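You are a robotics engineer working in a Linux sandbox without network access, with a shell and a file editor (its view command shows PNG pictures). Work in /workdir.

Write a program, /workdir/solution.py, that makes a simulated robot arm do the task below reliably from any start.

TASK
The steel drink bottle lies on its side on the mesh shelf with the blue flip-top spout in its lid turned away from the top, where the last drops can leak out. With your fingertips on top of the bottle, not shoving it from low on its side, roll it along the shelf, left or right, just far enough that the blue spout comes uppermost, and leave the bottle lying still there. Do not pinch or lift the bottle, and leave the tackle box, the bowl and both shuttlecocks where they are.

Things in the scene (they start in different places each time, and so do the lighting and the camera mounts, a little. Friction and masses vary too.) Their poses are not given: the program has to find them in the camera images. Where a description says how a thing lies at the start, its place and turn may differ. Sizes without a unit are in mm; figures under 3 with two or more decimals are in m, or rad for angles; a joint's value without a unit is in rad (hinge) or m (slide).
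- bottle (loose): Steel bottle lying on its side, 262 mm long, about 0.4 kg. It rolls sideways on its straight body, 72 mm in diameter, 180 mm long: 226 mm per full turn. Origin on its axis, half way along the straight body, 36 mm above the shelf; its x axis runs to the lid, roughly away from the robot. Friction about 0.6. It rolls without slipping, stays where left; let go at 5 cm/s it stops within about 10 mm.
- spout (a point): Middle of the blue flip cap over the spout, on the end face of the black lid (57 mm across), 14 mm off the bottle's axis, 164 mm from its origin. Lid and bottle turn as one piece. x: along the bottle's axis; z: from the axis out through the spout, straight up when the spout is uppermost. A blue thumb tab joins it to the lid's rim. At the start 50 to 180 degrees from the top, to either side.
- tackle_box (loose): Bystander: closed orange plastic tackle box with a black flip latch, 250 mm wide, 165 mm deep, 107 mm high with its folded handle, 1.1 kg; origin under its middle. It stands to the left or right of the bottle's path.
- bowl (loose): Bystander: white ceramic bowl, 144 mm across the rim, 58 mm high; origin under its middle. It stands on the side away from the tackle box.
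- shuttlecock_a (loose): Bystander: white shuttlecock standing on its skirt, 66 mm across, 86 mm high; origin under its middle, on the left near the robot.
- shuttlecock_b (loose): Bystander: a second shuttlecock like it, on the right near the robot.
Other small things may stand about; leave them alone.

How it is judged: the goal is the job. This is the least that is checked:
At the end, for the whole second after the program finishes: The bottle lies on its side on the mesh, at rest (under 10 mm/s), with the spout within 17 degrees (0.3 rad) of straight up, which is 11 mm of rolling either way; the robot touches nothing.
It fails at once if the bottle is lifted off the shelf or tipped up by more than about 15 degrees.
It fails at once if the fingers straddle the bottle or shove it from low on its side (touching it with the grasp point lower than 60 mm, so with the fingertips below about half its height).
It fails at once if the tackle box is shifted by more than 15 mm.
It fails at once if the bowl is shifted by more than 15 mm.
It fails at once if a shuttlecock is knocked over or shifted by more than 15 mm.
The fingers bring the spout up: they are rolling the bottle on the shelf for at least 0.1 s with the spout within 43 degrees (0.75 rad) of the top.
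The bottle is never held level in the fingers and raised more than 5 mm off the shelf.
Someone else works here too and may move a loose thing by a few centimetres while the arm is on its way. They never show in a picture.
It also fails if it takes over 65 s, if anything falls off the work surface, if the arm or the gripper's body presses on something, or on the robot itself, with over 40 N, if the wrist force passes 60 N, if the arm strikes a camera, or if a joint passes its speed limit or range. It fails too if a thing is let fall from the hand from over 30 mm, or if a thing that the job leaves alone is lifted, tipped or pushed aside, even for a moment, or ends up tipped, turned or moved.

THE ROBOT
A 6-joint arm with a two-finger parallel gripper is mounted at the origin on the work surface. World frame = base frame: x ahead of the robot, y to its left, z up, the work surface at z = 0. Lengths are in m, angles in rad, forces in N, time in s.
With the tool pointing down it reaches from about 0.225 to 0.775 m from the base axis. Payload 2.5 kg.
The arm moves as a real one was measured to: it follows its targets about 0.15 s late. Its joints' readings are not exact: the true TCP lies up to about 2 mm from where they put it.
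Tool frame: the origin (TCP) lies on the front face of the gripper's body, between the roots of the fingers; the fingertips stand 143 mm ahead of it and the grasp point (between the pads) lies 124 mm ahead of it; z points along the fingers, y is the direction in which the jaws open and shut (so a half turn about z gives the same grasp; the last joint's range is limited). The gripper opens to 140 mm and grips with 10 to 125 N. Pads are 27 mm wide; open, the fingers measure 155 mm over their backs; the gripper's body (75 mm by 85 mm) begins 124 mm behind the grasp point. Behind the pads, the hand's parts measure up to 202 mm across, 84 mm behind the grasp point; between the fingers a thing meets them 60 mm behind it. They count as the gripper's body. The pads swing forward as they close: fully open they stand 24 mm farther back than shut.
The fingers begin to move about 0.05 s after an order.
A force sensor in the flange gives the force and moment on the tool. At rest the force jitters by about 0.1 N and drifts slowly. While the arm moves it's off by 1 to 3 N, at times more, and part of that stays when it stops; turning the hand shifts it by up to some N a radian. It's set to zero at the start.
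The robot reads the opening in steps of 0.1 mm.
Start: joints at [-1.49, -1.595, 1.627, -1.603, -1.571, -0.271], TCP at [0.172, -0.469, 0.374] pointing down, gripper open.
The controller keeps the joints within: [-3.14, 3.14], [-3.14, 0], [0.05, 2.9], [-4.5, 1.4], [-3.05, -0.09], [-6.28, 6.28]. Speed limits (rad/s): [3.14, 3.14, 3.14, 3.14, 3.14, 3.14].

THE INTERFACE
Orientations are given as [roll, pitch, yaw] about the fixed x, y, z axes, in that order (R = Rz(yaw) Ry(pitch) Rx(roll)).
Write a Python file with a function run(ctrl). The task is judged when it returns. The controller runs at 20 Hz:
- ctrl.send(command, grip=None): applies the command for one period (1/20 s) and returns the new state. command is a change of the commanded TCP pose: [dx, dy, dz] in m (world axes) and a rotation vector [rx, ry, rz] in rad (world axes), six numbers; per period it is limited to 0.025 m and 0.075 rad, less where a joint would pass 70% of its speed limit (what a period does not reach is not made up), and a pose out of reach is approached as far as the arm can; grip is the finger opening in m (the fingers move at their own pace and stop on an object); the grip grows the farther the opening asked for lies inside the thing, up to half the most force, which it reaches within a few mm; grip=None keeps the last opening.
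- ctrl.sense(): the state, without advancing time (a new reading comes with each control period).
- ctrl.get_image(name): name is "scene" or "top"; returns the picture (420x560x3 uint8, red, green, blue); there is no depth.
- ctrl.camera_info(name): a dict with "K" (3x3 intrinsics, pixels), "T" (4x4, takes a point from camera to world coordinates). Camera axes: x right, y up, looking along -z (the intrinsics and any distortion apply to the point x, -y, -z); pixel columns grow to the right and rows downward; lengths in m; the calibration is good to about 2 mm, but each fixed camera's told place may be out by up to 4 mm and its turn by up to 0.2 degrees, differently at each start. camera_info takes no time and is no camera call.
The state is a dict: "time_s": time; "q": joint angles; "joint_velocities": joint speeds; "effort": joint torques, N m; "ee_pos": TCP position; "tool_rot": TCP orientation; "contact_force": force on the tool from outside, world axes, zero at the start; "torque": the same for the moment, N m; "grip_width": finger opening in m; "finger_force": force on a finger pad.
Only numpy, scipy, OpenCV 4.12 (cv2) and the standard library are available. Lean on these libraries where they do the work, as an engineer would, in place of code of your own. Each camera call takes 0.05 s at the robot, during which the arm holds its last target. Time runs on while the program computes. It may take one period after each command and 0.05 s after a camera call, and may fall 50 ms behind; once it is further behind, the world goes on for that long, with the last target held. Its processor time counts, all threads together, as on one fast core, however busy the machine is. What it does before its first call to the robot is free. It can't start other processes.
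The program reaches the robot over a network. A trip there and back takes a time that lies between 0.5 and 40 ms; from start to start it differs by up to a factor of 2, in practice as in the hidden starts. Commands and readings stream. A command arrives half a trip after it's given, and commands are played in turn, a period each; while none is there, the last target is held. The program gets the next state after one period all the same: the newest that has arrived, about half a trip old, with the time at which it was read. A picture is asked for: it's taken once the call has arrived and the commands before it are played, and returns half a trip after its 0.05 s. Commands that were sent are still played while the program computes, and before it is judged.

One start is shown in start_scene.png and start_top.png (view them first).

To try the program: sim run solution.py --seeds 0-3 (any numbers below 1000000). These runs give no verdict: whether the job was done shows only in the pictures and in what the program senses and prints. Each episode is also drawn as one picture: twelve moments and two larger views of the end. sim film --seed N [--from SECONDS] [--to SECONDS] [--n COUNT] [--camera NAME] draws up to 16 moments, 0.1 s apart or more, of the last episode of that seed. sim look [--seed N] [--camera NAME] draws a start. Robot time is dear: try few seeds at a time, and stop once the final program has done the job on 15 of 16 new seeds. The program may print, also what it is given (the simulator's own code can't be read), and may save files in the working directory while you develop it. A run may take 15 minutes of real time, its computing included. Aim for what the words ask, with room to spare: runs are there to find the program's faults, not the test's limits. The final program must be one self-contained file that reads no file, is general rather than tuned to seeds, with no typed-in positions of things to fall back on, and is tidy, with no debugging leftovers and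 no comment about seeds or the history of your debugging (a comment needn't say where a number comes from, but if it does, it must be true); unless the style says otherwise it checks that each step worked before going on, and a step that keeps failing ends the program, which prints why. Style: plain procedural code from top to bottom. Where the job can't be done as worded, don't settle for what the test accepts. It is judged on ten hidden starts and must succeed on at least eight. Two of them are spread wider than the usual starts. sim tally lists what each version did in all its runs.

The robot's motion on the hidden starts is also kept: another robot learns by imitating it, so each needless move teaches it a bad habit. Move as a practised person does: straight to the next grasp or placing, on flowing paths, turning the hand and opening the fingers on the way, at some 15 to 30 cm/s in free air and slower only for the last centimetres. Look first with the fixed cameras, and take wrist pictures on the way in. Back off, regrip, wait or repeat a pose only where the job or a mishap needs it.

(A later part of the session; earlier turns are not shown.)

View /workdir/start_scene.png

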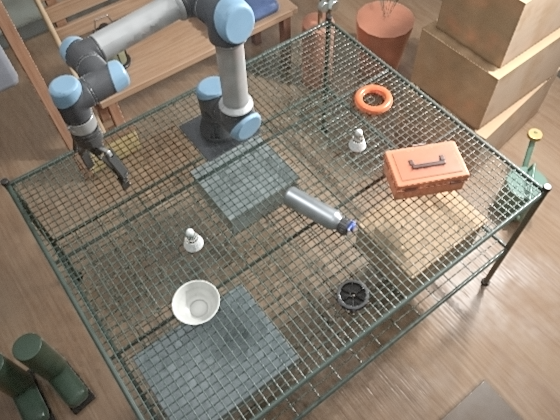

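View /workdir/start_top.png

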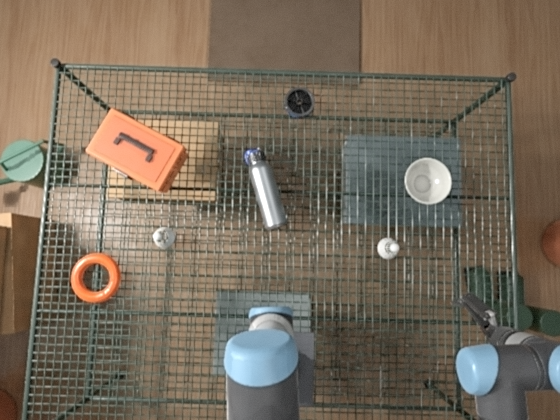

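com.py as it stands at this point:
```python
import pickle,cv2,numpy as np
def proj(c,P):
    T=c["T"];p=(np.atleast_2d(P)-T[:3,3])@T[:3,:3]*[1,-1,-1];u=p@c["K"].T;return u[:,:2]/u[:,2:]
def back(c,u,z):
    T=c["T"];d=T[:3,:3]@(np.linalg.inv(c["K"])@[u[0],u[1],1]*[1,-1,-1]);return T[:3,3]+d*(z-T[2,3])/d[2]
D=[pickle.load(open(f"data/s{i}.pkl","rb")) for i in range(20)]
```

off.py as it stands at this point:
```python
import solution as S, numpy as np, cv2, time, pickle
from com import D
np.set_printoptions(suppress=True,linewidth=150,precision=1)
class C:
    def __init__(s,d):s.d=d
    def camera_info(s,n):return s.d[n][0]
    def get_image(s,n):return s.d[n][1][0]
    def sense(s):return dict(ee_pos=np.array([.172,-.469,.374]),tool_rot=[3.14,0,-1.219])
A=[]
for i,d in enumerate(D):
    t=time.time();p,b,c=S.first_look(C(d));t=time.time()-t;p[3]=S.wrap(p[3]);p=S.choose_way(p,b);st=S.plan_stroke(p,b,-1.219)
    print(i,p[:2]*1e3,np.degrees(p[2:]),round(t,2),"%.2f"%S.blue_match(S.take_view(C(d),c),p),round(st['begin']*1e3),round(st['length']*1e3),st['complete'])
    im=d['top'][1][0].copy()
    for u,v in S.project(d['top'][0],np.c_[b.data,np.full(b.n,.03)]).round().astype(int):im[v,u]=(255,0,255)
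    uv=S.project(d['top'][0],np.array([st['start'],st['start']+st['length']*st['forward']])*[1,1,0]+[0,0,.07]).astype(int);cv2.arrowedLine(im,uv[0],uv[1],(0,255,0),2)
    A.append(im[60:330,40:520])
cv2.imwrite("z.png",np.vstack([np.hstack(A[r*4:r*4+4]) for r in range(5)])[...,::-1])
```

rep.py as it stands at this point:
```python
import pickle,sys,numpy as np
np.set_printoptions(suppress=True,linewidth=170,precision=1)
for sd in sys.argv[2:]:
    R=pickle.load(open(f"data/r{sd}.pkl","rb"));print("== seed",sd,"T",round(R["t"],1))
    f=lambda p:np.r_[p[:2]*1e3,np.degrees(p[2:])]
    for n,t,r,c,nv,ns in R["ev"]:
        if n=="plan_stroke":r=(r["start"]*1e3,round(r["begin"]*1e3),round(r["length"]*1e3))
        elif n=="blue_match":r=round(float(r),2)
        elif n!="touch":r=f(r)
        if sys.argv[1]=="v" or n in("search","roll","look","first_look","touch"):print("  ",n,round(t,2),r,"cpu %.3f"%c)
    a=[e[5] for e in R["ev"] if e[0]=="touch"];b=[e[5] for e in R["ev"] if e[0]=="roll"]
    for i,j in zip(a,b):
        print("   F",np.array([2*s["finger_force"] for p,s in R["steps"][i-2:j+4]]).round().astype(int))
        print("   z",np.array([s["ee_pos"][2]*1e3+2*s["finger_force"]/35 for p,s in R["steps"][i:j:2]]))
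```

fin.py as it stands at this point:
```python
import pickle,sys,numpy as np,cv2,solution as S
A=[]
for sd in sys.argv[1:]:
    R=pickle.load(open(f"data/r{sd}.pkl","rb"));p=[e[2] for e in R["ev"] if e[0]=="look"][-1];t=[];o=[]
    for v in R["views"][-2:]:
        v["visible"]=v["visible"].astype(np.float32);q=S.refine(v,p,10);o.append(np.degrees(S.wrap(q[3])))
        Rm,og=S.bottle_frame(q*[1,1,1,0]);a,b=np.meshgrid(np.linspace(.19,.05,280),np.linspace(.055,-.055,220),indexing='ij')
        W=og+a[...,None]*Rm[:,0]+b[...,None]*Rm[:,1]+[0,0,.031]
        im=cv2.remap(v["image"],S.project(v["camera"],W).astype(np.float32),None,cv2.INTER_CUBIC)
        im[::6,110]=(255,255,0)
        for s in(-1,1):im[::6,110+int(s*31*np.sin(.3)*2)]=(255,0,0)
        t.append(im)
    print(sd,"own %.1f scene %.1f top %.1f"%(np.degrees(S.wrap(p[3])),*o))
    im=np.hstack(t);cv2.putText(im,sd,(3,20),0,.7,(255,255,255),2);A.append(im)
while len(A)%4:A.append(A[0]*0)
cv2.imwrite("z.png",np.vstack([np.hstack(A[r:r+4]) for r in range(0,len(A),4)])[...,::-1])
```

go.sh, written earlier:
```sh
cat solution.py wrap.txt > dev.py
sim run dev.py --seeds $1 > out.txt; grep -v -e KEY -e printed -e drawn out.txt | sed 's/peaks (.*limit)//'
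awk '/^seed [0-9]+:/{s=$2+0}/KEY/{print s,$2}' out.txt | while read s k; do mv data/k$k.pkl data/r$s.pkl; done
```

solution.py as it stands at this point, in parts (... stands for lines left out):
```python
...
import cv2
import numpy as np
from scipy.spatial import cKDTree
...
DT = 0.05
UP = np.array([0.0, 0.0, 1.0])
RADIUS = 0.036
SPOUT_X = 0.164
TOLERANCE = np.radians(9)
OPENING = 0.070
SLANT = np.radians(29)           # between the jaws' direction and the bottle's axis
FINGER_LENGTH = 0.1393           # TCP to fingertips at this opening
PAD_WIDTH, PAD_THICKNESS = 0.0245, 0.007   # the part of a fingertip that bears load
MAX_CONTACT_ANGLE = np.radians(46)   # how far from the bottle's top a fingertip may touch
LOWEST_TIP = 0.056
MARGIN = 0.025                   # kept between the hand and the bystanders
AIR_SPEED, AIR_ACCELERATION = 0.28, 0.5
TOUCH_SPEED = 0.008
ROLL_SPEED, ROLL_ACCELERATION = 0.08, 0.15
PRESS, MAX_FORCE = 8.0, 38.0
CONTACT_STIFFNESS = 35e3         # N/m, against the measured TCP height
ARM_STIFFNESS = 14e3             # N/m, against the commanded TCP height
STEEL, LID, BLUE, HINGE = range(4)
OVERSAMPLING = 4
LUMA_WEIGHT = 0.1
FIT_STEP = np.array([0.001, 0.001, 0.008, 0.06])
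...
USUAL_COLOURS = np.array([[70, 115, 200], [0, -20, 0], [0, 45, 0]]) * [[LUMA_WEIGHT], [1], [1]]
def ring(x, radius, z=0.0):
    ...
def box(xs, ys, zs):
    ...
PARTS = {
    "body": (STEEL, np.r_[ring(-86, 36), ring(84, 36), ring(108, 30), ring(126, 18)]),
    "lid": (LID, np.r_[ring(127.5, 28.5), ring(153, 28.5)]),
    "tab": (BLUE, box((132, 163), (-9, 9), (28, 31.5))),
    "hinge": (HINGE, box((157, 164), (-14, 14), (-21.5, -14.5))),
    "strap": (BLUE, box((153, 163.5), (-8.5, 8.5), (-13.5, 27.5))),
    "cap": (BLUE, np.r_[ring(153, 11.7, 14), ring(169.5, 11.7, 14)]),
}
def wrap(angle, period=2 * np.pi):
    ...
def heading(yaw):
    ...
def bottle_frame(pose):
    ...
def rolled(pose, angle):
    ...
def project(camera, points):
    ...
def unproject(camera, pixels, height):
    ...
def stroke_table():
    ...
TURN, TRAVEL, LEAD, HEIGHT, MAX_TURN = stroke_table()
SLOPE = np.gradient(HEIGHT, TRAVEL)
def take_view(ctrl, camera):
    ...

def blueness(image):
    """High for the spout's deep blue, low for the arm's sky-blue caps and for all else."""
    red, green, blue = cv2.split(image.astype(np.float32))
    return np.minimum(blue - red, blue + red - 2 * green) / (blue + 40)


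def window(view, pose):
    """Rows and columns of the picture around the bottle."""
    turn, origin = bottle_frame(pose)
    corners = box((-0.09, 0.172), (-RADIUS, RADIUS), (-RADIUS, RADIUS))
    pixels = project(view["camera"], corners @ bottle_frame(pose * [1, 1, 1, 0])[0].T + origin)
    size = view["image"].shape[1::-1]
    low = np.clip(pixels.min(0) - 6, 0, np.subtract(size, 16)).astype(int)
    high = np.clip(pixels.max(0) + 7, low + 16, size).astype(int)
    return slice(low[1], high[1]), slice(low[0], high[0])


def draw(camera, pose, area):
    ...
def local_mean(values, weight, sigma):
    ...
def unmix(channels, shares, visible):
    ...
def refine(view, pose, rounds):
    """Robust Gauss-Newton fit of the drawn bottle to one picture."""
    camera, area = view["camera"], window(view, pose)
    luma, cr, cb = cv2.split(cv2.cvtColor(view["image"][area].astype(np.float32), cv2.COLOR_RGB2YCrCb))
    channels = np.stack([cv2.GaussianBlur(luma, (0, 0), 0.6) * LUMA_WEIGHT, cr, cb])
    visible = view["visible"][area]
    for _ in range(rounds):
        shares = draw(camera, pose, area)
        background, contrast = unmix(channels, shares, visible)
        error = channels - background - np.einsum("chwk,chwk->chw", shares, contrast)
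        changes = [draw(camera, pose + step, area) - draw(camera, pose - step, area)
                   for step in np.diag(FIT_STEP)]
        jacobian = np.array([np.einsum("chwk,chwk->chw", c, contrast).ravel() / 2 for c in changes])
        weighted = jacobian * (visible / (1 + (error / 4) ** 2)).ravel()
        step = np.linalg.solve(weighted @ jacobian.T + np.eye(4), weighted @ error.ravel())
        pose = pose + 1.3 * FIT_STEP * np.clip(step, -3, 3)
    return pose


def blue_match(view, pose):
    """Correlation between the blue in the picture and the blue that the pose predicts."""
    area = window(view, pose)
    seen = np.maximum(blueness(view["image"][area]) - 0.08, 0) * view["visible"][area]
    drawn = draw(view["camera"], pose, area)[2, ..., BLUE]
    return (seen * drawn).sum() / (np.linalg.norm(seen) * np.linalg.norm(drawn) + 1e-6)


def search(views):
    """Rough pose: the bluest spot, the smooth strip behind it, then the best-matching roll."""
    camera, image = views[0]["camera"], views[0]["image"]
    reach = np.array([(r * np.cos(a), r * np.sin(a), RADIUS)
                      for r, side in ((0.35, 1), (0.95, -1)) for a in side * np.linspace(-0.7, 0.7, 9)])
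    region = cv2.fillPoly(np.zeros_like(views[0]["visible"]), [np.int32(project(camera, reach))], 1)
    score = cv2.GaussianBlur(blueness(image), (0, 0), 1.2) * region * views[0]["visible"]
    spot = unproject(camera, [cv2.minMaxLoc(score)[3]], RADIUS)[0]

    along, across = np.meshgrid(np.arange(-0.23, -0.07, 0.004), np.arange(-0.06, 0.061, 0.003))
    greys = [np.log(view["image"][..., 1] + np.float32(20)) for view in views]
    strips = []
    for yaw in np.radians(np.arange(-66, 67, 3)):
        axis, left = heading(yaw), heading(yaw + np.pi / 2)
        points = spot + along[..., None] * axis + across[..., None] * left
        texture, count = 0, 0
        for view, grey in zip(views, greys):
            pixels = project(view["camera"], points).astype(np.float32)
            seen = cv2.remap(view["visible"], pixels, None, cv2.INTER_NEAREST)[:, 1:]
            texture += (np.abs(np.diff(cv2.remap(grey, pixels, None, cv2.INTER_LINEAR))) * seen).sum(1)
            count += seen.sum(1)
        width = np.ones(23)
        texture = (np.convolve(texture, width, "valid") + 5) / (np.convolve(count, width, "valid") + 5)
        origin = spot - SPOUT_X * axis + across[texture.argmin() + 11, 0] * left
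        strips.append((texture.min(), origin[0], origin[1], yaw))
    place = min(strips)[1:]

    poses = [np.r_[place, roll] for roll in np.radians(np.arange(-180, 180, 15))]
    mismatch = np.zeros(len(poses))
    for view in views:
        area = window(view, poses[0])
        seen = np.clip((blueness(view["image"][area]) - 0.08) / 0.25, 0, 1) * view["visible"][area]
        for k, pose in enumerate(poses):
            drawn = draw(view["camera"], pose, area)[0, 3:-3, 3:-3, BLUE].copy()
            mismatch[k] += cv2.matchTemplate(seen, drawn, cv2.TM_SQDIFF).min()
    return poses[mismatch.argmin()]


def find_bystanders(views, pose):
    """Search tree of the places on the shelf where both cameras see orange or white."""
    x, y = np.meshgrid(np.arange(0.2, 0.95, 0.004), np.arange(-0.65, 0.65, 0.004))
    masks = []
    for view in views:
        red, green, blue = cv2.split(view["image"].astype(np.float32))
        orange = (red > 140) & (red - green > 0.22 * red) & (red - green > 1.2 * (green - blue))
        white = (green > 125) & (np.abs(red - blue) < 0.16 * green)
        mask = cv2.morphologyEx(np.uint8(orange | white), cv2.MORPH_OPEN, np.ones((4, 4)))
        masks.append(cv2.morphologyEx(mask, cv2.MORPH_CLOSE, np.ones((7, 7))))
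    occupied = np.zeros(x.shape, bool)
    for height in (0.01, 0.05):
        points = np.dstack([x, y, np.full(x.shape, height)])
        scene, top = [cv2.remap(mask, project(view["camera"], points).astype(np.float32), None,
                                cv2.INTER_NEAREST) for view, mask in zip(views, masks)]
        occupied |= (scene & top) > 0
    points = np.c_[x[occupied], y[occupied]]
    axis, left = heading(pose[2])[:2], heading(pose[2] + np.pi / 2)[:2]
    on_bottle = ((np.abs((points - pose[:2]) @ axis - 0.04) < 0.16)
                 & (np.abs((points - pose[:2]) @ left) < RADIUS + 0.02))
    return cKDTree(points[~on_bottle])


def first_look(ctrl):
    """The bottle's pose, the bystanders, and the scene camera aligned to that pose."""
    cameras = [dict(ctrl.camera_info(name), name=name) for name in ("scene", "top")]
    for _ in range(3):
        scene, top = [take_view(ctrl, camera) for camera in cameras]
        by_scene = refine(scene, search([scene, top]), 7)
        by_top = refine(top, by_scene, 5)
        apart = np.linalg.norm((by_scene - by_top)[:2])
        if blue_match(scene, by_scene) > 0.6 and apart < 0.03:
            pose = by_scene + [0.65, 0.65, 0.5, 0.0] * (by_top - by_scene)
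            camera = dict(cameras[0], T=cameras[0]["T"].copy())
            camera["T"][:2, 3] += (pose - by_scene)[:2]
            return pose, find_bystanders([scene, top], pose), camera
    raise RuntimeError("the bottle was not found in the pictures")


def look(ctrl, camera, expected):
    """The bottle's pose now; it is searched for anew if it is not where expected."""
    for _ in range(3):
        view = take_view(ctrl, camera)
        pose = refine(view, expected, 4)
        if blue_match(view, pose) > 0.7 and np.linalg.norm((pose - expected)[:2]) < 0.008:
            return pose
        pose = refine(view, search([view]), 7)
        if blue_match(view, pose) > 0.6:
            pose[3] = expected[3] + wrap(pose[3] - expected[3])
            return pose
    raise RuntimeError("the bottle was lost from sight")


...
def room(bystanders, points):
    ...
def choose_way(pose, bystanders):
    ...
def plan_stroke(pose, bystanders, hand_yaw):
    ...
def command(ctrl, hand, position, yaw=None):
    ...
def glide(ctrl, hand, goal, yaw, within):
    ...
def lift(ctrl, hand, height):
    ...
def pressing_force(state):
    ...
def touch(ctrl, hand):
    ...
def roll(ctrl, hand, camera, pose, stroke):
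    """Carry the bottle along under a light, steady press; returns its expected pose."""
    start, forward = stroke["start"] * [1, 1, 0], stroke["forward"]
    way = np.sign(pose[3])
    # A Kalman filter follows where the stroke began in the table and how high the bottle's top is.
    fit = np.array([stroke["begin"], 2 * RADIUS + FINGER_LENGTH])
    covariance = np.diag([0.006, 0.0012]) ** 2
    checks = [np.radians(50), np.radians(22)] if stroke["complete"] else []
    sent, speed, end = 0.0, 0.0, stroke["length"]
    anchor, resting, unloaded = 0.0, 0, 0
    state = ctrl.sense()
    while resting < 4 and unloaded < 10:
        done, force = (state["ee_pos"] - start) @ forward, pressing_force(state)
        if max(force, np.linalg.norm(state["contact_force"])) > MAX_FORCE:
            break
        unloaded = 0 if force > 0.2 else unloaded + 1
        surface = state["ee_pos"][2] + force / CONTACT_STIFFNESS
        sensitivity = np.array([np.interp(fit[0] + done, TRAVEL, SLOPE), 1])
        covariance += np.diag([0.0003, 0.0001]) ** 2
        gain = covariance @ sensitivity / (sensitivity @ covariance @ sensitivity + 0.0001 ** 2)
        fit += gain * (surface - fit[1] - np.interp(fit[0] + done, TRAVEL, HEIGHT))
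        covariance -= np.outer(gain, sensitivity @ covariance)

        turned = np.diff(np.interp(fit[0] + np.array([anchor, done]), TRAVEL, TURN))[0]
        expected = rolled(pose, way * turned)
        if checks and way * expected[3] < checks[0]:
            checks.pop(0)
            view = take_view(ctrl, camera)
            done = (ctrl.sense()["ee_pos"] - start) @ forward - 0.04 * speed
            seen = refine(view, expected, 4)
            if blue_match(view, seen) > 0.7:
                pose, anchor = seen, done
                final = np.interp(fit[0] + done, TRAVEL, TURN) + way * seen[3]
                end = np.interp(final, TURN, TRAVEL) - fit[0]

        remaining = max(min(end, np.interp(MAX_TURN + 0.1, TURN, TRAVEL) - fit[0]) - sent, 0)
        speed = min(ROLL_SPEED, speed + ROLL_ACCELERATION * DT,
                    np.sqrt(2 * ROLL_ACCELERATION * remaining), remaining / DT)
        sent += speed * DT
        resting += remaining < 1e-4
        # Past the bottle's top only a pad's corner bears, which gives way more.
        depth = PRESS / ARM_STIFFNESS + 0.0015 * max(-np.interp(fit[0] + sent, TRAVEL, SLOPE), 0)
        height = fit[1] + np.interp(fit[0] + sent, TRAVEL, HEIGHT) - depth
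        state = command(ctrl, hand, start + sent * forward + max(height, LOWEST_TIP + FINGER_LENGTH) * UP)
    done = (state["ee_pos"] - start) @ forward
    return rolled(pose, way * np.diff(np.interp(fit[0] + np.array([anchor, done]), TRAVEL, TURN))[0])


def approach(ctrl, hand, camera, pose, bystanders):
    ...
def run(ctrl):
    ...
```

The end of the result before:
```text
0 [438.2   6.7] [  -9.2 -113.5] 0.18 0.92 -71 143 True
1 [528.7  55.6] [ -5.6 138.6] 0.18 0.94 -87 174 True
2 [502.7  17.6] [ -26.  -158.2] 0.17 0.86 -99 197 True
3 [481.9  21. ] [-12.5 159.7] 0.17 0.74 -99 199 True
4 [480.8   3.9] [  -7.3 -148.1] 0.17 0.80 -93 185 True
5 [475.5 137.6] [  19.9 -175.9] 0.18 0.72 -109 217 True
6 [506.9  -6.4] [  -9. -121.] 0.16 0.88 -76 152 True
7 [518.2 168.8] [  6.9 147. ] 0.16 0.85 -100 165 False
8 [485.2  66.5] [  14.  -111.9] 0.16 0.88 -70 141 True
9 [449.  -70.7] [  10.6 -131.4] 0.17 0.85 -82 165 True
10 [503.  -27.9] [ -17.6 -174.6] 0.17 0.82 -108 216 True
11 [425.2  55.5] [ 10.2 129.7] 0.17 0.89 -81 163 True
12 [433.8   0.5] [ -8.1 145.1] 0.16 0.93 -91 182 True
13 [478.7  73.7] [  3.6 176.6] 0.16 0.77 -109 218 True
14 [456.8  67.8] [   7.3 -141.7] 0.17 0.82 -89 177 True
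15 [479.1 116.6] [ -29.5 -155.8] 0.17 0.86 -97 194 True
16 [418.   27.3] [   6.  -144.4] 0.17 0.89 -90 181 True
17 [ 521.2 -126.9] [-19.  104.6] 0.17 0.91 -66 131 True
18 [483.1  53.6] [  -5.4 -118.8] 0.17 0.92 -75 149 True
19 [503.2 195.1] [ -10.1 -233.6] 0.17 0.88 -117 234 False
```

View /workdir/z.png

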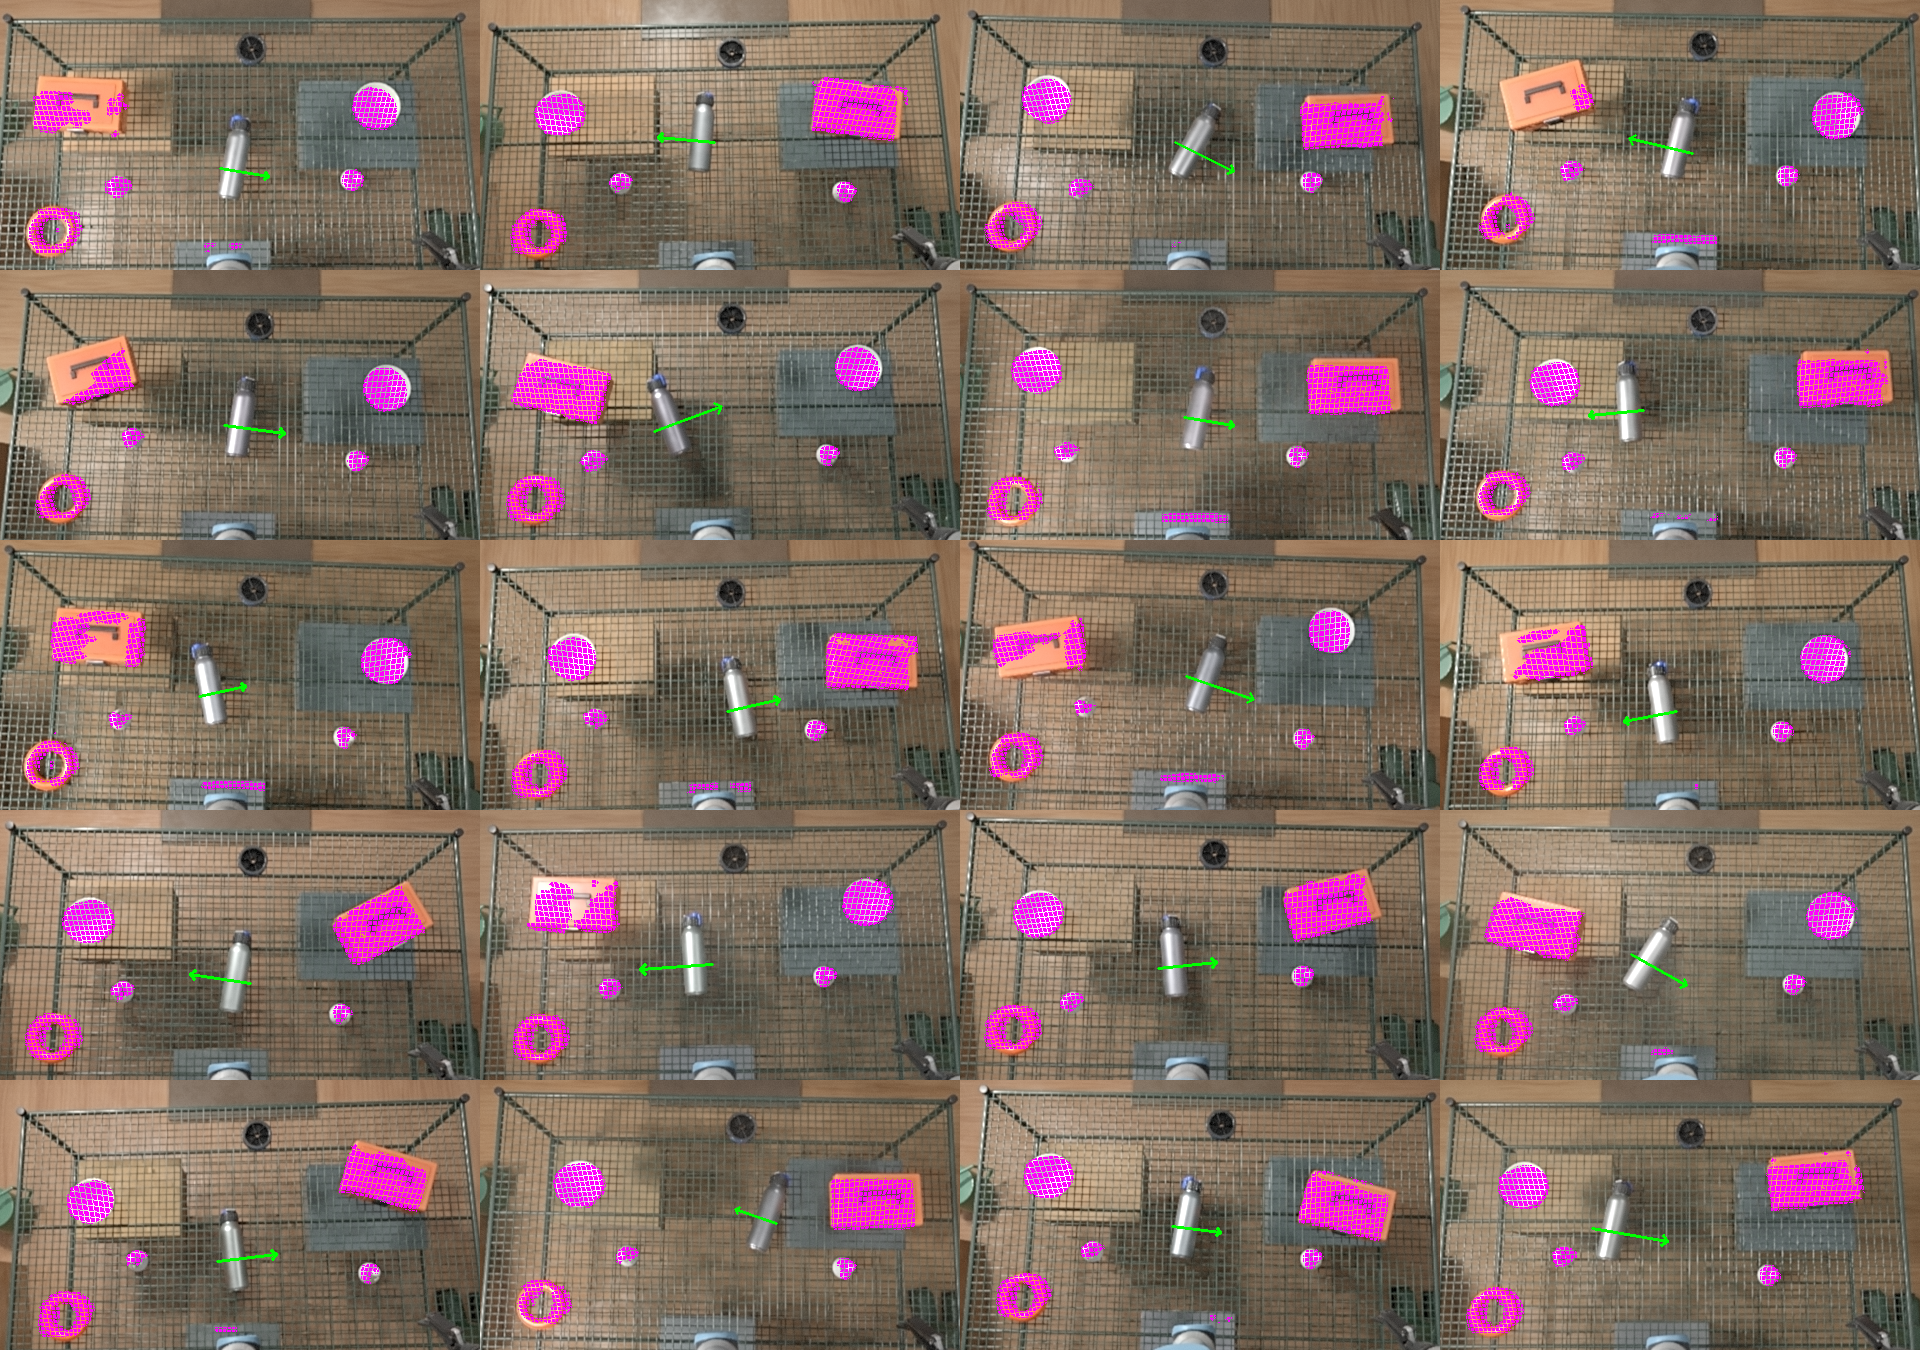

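```bash
cd /workdir; python3 - <<'E'
s=open('solution.py').read()
def rep(a,b):
    global s
    assert s.count(a)==1,a
    s=s.replace(a,b)
a=s.index("    mismatch = np.zeros");b=s.index("def find_bystanders")
s=s[:a]+'''    area = window(views[0], poses[0])
    seen = seen_blue(views[0], area)
    matches = [cv2.matchTemplate(seen, draw(camera, pose, area)[2, 4:-4, 4:-4, BLUE].copy(),
                                 cv2.TM_CCORR_NORMED).max() for pose in poses]
    return poses[np.argmax(matches)]


'''+s[b:]
rep('''    seen = np.maximum(blueness(view["image"][area]) - 0.08, 0) * view["visible"][area]
''','''    seen = seen_blue(view, area)
''')
rep('''def window(''','''def seen_blue(view, area):
    red, green, blue = cv2.split(view["image"][area].astype(np.float32))
    return np.maximum(blue - np.maximum(red, green) - 10, 0) * view["visible"][area]


def window(''')
open('solution.py','w').write(s)
E
cat > t.py <<'E'
import solution as S,numpy as np,cv2,pickle
from com import D
np.set_printoptions(suppress=True,linewidth=200,precision=0)
X=pickle.load(open('X.pkl','rb'))
for i,d in enumerate(D):
    V=[dict(camera=d[n][0],image=d[n][1][0],visible=np.ones((420,560),np.float32)) for n in d]
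    p=S.search(V[:1]);o=[]
    for v in V:
      area=S.window(v,p);seen=S.seen_blue(v,area)
      o.append([cv2.matchTemplate(seen,S.draw(v['camera'],np.r_[p[:3],r],area)[2,4:-4,4:-4,2].copy(),cv2.TM_CCORR_NORMED).max() for r in np.radians(np.arange(-180,180,15))])
    print(i,round(np.degrees(S.wrap(X[i][5]))),round(np.degrees(p[3])),round(np.degrees(p[2]-X[i][4])),(np.array(o[0])*100).astype(int), "%.2f"%cv2.GaussianBlur(S.blueness(V[0]['image']),(0,0),1.2)[S.window(V[0],p)].max())
for i,n,pts in[(3,'top',[(125,145),(150,135),(170,165),(210,160)]),(13,'top',[(110,150),(130,140),(150,170),(200,160)]),(0,'scene',[(430,145),(405,165),(430,185),(440,240)]),(1,'top',[(185,205),(190,150)])]:
    print([D[i][n][1][0][v,u].tolist() for u,v in pts])
E
python3 t.py
```

```text
0 -98 -135 -3 [91 95 96 96 96 94 92 91 87 85 81 78 71 63 59 61 63 64 66 67 65 65 71 81] 0.18
1 137 150 0 [95 94 94 94 93 92 91 92 91 87 84 81 79 75 75 78 82 85 89 93 95 96 97 96] 0.20
2 -158 -180 -4 [95 94 91 87 83 78 76 74 71 70 70 71 72 70 67 65 65 65 67 68 70 72 79 90] 0.20
3 73 75 -1 [85 83 84 87 88 90 90 89 82 76 71 66 62 64 74 87 93 96 96 93 92 90 87 86] 0.20
4 -151 -165 -2 [83 85 85 80 74 69 65 64 61 58 58 58 60 62 61 58 57 56 58 62 63 68 73 77] 0.16
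5 62 60 -2 [89 89 87 89 88 90 87 85 83 78 73 71 73 80 87 93 96 95 92 90 87 87 88 88] 0.20
6 -42 -45 -3 [80 86 88 89 87 88 88 88 91 92 91 86 69 54 49 52 55 58 60 63 60 59 63 72] 0.18
7 133 -165 -1 [91 95 91 86 81 77 73 72 74 71 68 67 65 64 65 69 72 73 76 80 84 85 88 90] 0.17
8 -96 -150 -2 [88 94 96 96 95 94 92 89 88 83 79 77 76 73 71 72 74 76 77 80 85 83 83 84] 0.18
9 -124 -150 -1 [93 97 97 96 94 90 85 82 80 77 75 76 78 78 77 75 73 72 75 78 81 82 87 90] 0.17
10 -173 -165 0 [84 85 83 78 73 68 65 64 60 59 58 59 61 61 60 59 58 59 61 65 66 70 75 80] 0.16
11 94 105 -1 [92 90 89 90 92 92 90 90 89 83 79 75 71 68 71 80 88 92 94 95 95 95 94 92] 0.20
12 145 165 -1 [98 97 97 98 97 92 87 85 80 78 75 74 72 71 75 78 80 83 86 90 92 94 98 98] 0.21
13 70 75 -2 [86 84 83 84 85 83 81 79 78 72 68 65 62 62 73 89 96 97 96 94 90 90 89 87] 0.19
14 -143 -150 -1 [85 88 90 88 83 79 73 70 68 64 62 62 63 64 65 64 62 61 62 65 69 71 75 81] 0.17
15 -163 -165 -1 [95 96 95 92 87 83 80 78 75 73 73 74 75 75 74 73 73 74 76 79 81 86 90 93] 0.19
16 -146 -165 0 [91 95 94 94 90 85 80 76 75 71 69 69 70 71 71 70 68 68 69 73 76 78 83 88] 0.17
17 108 150 1 [89 85 79 75 72 74 77 79 78 77 76 74 69 68 72 77 82 86 91 92 93 94 94 93] 0.19
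18 -92 -135 -3 [90 92 94 94 93 92 92 91 91 90 88 85 81 69 62 64 67 70 73 77 77 77 81 86] 0.19
19 131 -180 -2 [95 93 94 95 93 92 89 86 84 80 76 74 71 67 69 74 78 82 85 89 90 92 94 95] 0.19
[[255, 174, 136], [255, 172, 132], [252, 162, 120], [97, 84, 64]]
[[245, 233, 226], [255, 227, 215], [250, 179, 154], [173, 147, 119]]
[[254, 231, 217], [255, 215, 200], [129, 82, 62], [191, 169, 145]]
[[135, 116, 90], [175, 146, 115]]
```

```bash
cd /workdir; python3 - <<'E'
s=open('solution.py').read()
def rep(a,b,n=1):
    global s
    assert s.count(a)==n,a
    s=s.replace(a,b)
a=s.index("    place = min(strips)");b=s.index("def find_bystanders")
s=s[:a]+'''    place = min(strips)[1:]

    fits = [refine(views[0], np.r_[place, roll], 3) for roll in rolls]
    return refine(views[0], min(fits, key=lambda fit: fit[1])[0], 5)[0]


'''+s[b:]
rep('''def search(views):
    """Rough pose: the bluest spot, the smooth strip behind it, then the best-matching roll."""''','''def search(views, rolls):
    """The pose in the first view: the bluest spot, the smooth strip behind it, the best roll."""''')
rep('''to one picture."""''','''to one picture: the pose and its misfit."""''')
rep('''np.clip(step, -3, 3)
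    return pose
''','''np.clip(step, -3, 3)
    return pose, (visible * np.log1p((error / 4) ** 2)).sum()
''')
rep("refine(scene, search([scene, top]), 7)","search([scene, top], np.radians(np.arange(-180, 180, 45)))")
rep("refine(top, by_scene, 5)","refine(top, by_scene, 5)[0]")
rep("refine(view, expected, 4)","refine(view, expected, 4)[0]",2)
rep('''refine(view, search([view]), 7)
        if blue_match(view, pose) > 0.6:
            pose[3] = expected[3] + wrap(pose[3] - expected[3])
''','''search([view], expected[3] + np.radians([-45, 0, 45]))
        if blue_match(view, pose) > 0.6:
''')
a=s.index("def seen_blue");b=s.index("def window");s=s[:a]+s[b:]
rep('''    seen = seen_blue(view, area)
''','''    seen = np.maximum(blueness(view["image"][area]) - 0.07, 0) * view["visible"][area]
''')
rep("np.uint8(orange | white)","np.uint8(orange | white | (red > 235))")
rep("np.arange(0.2, 0.95","np.arange(0.27, 0.95")
open('solution.py','w').write(s)
E
cat > t.py <<'E'
import solution as S,numpy as np,cv2,pickle
from com import D
np.set_printoptions(suppress=True,linewidth=200,precision=0)
X=pickle.load(open('X.pkl','rb'));rf=S.refine;L=[]
def r(*a):
    o=rf(*a);L.append((np.degrees(S.wrap(o[0][3])),o[1]));return o
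S.refine=r
for i,d in enumerate(D):
    V=[dict(camera=d[n][0],image=d[n][1][0],visible=np.ones((420,560),np.float32)) for n in d];L.clear()
    p=S.search(V,np.radians(np.arange(-180,180,45)));m=L[-1][1]
    print(i,round(np.degrees(S.wrap(X[i][5]))),round(L[-1][0])," ".join("%d:%d"%(a,b-m) for a,b in L[:-1]))
E
python3 t.py;OMP_NUM_THREADS=1 python3 off.py
```

View /workdir/z.png

```text
0 -98 -103 -172:332 -107:39 -101:-48 -75:134 3:442 56:462 72:469 131:438
1 137 136 149:122 -133:433 -116:519 -71:719 -11:744 48:638 116:135 138:-16
2 -158 -158 -156:2 -154:-3 -114:255 -37:327 4:291 41:344 97:397 174:274
3 73 72 172:609 -136:610 -113:562 -50:812 -32:891 67:469 80:189 129:382
4 -151 -150 -150:65 -144:-16 -128:123 -40:257 8:153 34:190 49:251 137:319
5 62 64 176:392 -139:474 -115:558 -53:710 4:664 60:108 66:161 157:476
6 -42 -46 174:525 -123:395 -77:216 -48:44 -19:437 59:547 63:638 138:534
7 133 119 155:35 -141:281 -114:328 -11:343 -7:275 58:233 100:82 126:-13
8 -96 -96 -170:352 -115:154 -96:20 -62:80 -10:291 49:442 80:450 126:454
9 -124 -122 -168:338 -121:-30 -116:19 -61:420 8:466 62:584 71:623 175:469
10 -173 -173 -174:-25 -163:-1 -75:207 -16:131 5:89 40:145 96:190 148:164
11 94 91 177:403 -134:487 -110:555 -25:663 -7:702 70:332 92:-33 134:153
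12 145 145 155:106 -143:361 -116:445 -75:540 -3:623 45:545 122:239 146:-3
13 70 71 174:618 -133:660 -107:845 -28:1082 14:1089 67:705 72:565 142:619
14 -143 -145 -145:106 -139:5 -126:125 -63:337 9:285 47:351 110:401 175:315
15 -163 -156 -155:-6 -151:0 -125:261 -41:441 3:419 45:483 97:449 173:310
16 -146 -145 -152:123 -142:26 -120:210 -69:387 5:397 48:420 118:465 163:397
17 108 106 169:490 -156:534 -68:664 -27:589 -4:606 61:410 107:56 108:67
18 -92 -60 177:507 -118:357 -66:7 -57:7 -20:451 57:596 63:591 152:519
19 131 123 139:152 -148:486 -94:516 -32:495 -2:504 63:373 103:156 130:8
0 [438.9   6.4] [  -9.4 -102.6] 0.29 0.91 -64 129 True
1 [528.9  55.4] [ -5.5 136.2] 0.3 0.94 -85 171 True
2 [502.7  17.6] [ -25.9 -157.8] 0.27 0.87 -98 197 True
3 [485.3  20.8] [-11.3  72. ] 0.31 0.89 -45 90 True
4 [480.8   3.9] [  -7.3 -149.8] 0.3 0.83 -94 187 True
5 [477.3 137.7] [20.6 63.7] 0.31 0.92 -40 80 True
6 [507.   -6.7] [ -8.7 -45.7] 0.29 0.93 -29 57 True
7 [518.9 169. ] [  6.7 119.5] 0.31 0.85 -75 150 True
8 [485.6  66.6] [ 13.6 -96. ] 0.3 0.89 -60 121 True
9 [449.4 -69.8] [   9.7 -121.6] 0.32 0.85 -76 153 True
10 [502.9 -27.8] [ -17.7 -173.1] 0.3 0.84 -107 214 True
11 [426.3  55.8] [10.  90.9] 0.31 0.93 -57 114 True
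12 [433.7   0.3] [ -8.  145.1] 0.3 0.94 -91 182 True
13 [480.2  74.2] [ 5.  71.2] 0.32 0.95 -45 89 True
14 [456.9  67.5] [   7.6 -144.7] 0.32 0.85 -90 181 True
15 [479.2 116.7] [ -29.5 -155.5] 0.27 0.88 -97 194 True
16 [417.9  27. ] [   6.2 -145.4] 0.3 0.91 -91 182 True
17 [ 521.3 -126.8] [-19.1 105.6] 0.3 0.92 -66 133 True
18 [483.7  53.8] [ -6.5 -59.6] 0.3 0.94 -37 75 True
19 [503.3 195.2] [ -10.1 -237.4] 0.3 0.88 -117 234 False
```

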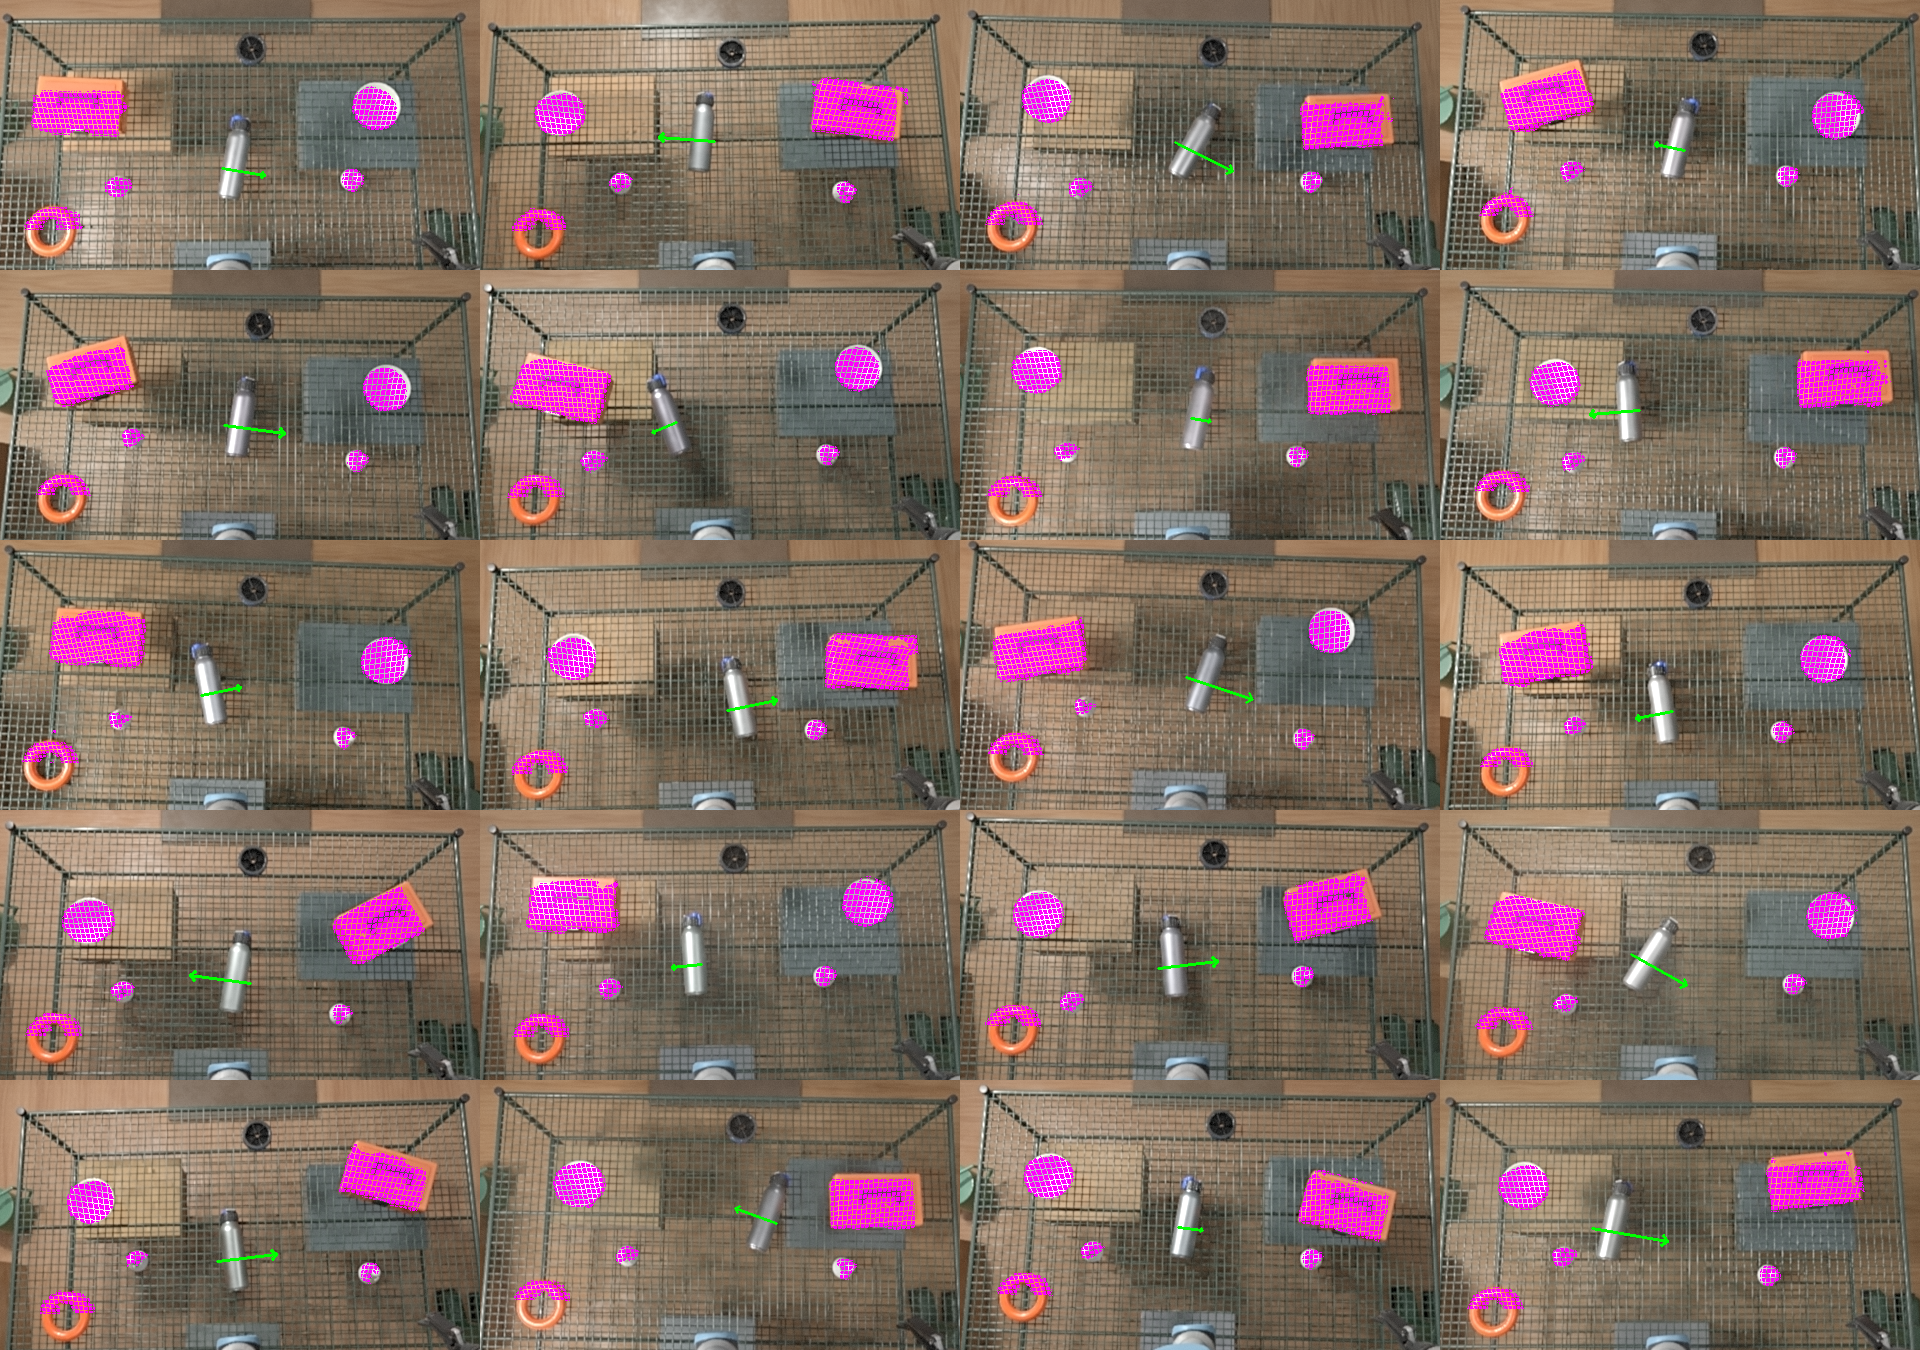

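```bash
cd /workdir; export OMP_NUM_THREADS=1; bash go.sh 18,19,7,6,17,5; python3 rep.py v 18 19 7 6 17 5 | grep -v -e blue_m -e "   z" -e "^ [0-9]"; python3 fin.py 18 19 7 6 17 5
```

View /workdir/z.png

```text
seed 18: ran (9.89 s, 0.42 s of it while the program computed)
  : {'wrist_N': 11.43, 'joint_speed': 0.25}; upsets: ['bottle was moved 35 mm at 2.4 s']
    Done: the spout is -1 degrees from the top.
seed 19: ran (16.52 s, 0.31 s of it while the program computed)
  : {'wrist_N': 17.12, 'joint_speed': 0.27}
    Done: the spout is 5 degrees from the top.
seed 7: ran (11.32 s, 0.29 s of it while the program computed)
  : {'wrist_N': 10.09, 'joint_speed': 0.27}
    Done: the spout is 3 degrees from the top.
seed 6: ran (9.44 s, 0.3 s of it while the program computed)
  : {'wrist_N': 16.56, 'joint_speed': 0.23}
    Done: the spout is -4 degrees from the top.
seed 17: ran (9.98 s, 0.26 s of it while the program computed)
  : {'wrist_N': 12.98, 'joint_speed': 0.23}
    Done: the spout is -2 degrees from the top.
seed 5: ran (10.17 s, 0.29 s of it while the program computed)
  : {'wrist_N': 16.24, 'joint_speed': 0.33}
    Done: the spout is 4 degrees from the top.
6 run
== seed 18 T 6.4
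Traceback (most recent call last):
  File "/workdir/rep.py", line 9, in <module>
    elif n!="touch":r=f(r)
                      ~^^^
  File "/workdir/rep.py", line 5, in <lambda>
    f=lambda p:np.r_[p[:2]*1e3,np.degrees(p[2:])]
                     ~~~~~^~~~
TypeError: can't multiply sequence by non-int of type 'float'
Traceback (most recent call last):
  File "/workdir/fin.py", line 6, in <module>
    v["visible"]=v["visible"].astype(np.float32);q=S.refine(v,p,10);o.append(np.degrees(S.wrap(q[3])))
                                                                                               ~^^^
IndexError: tuple index out of range
```

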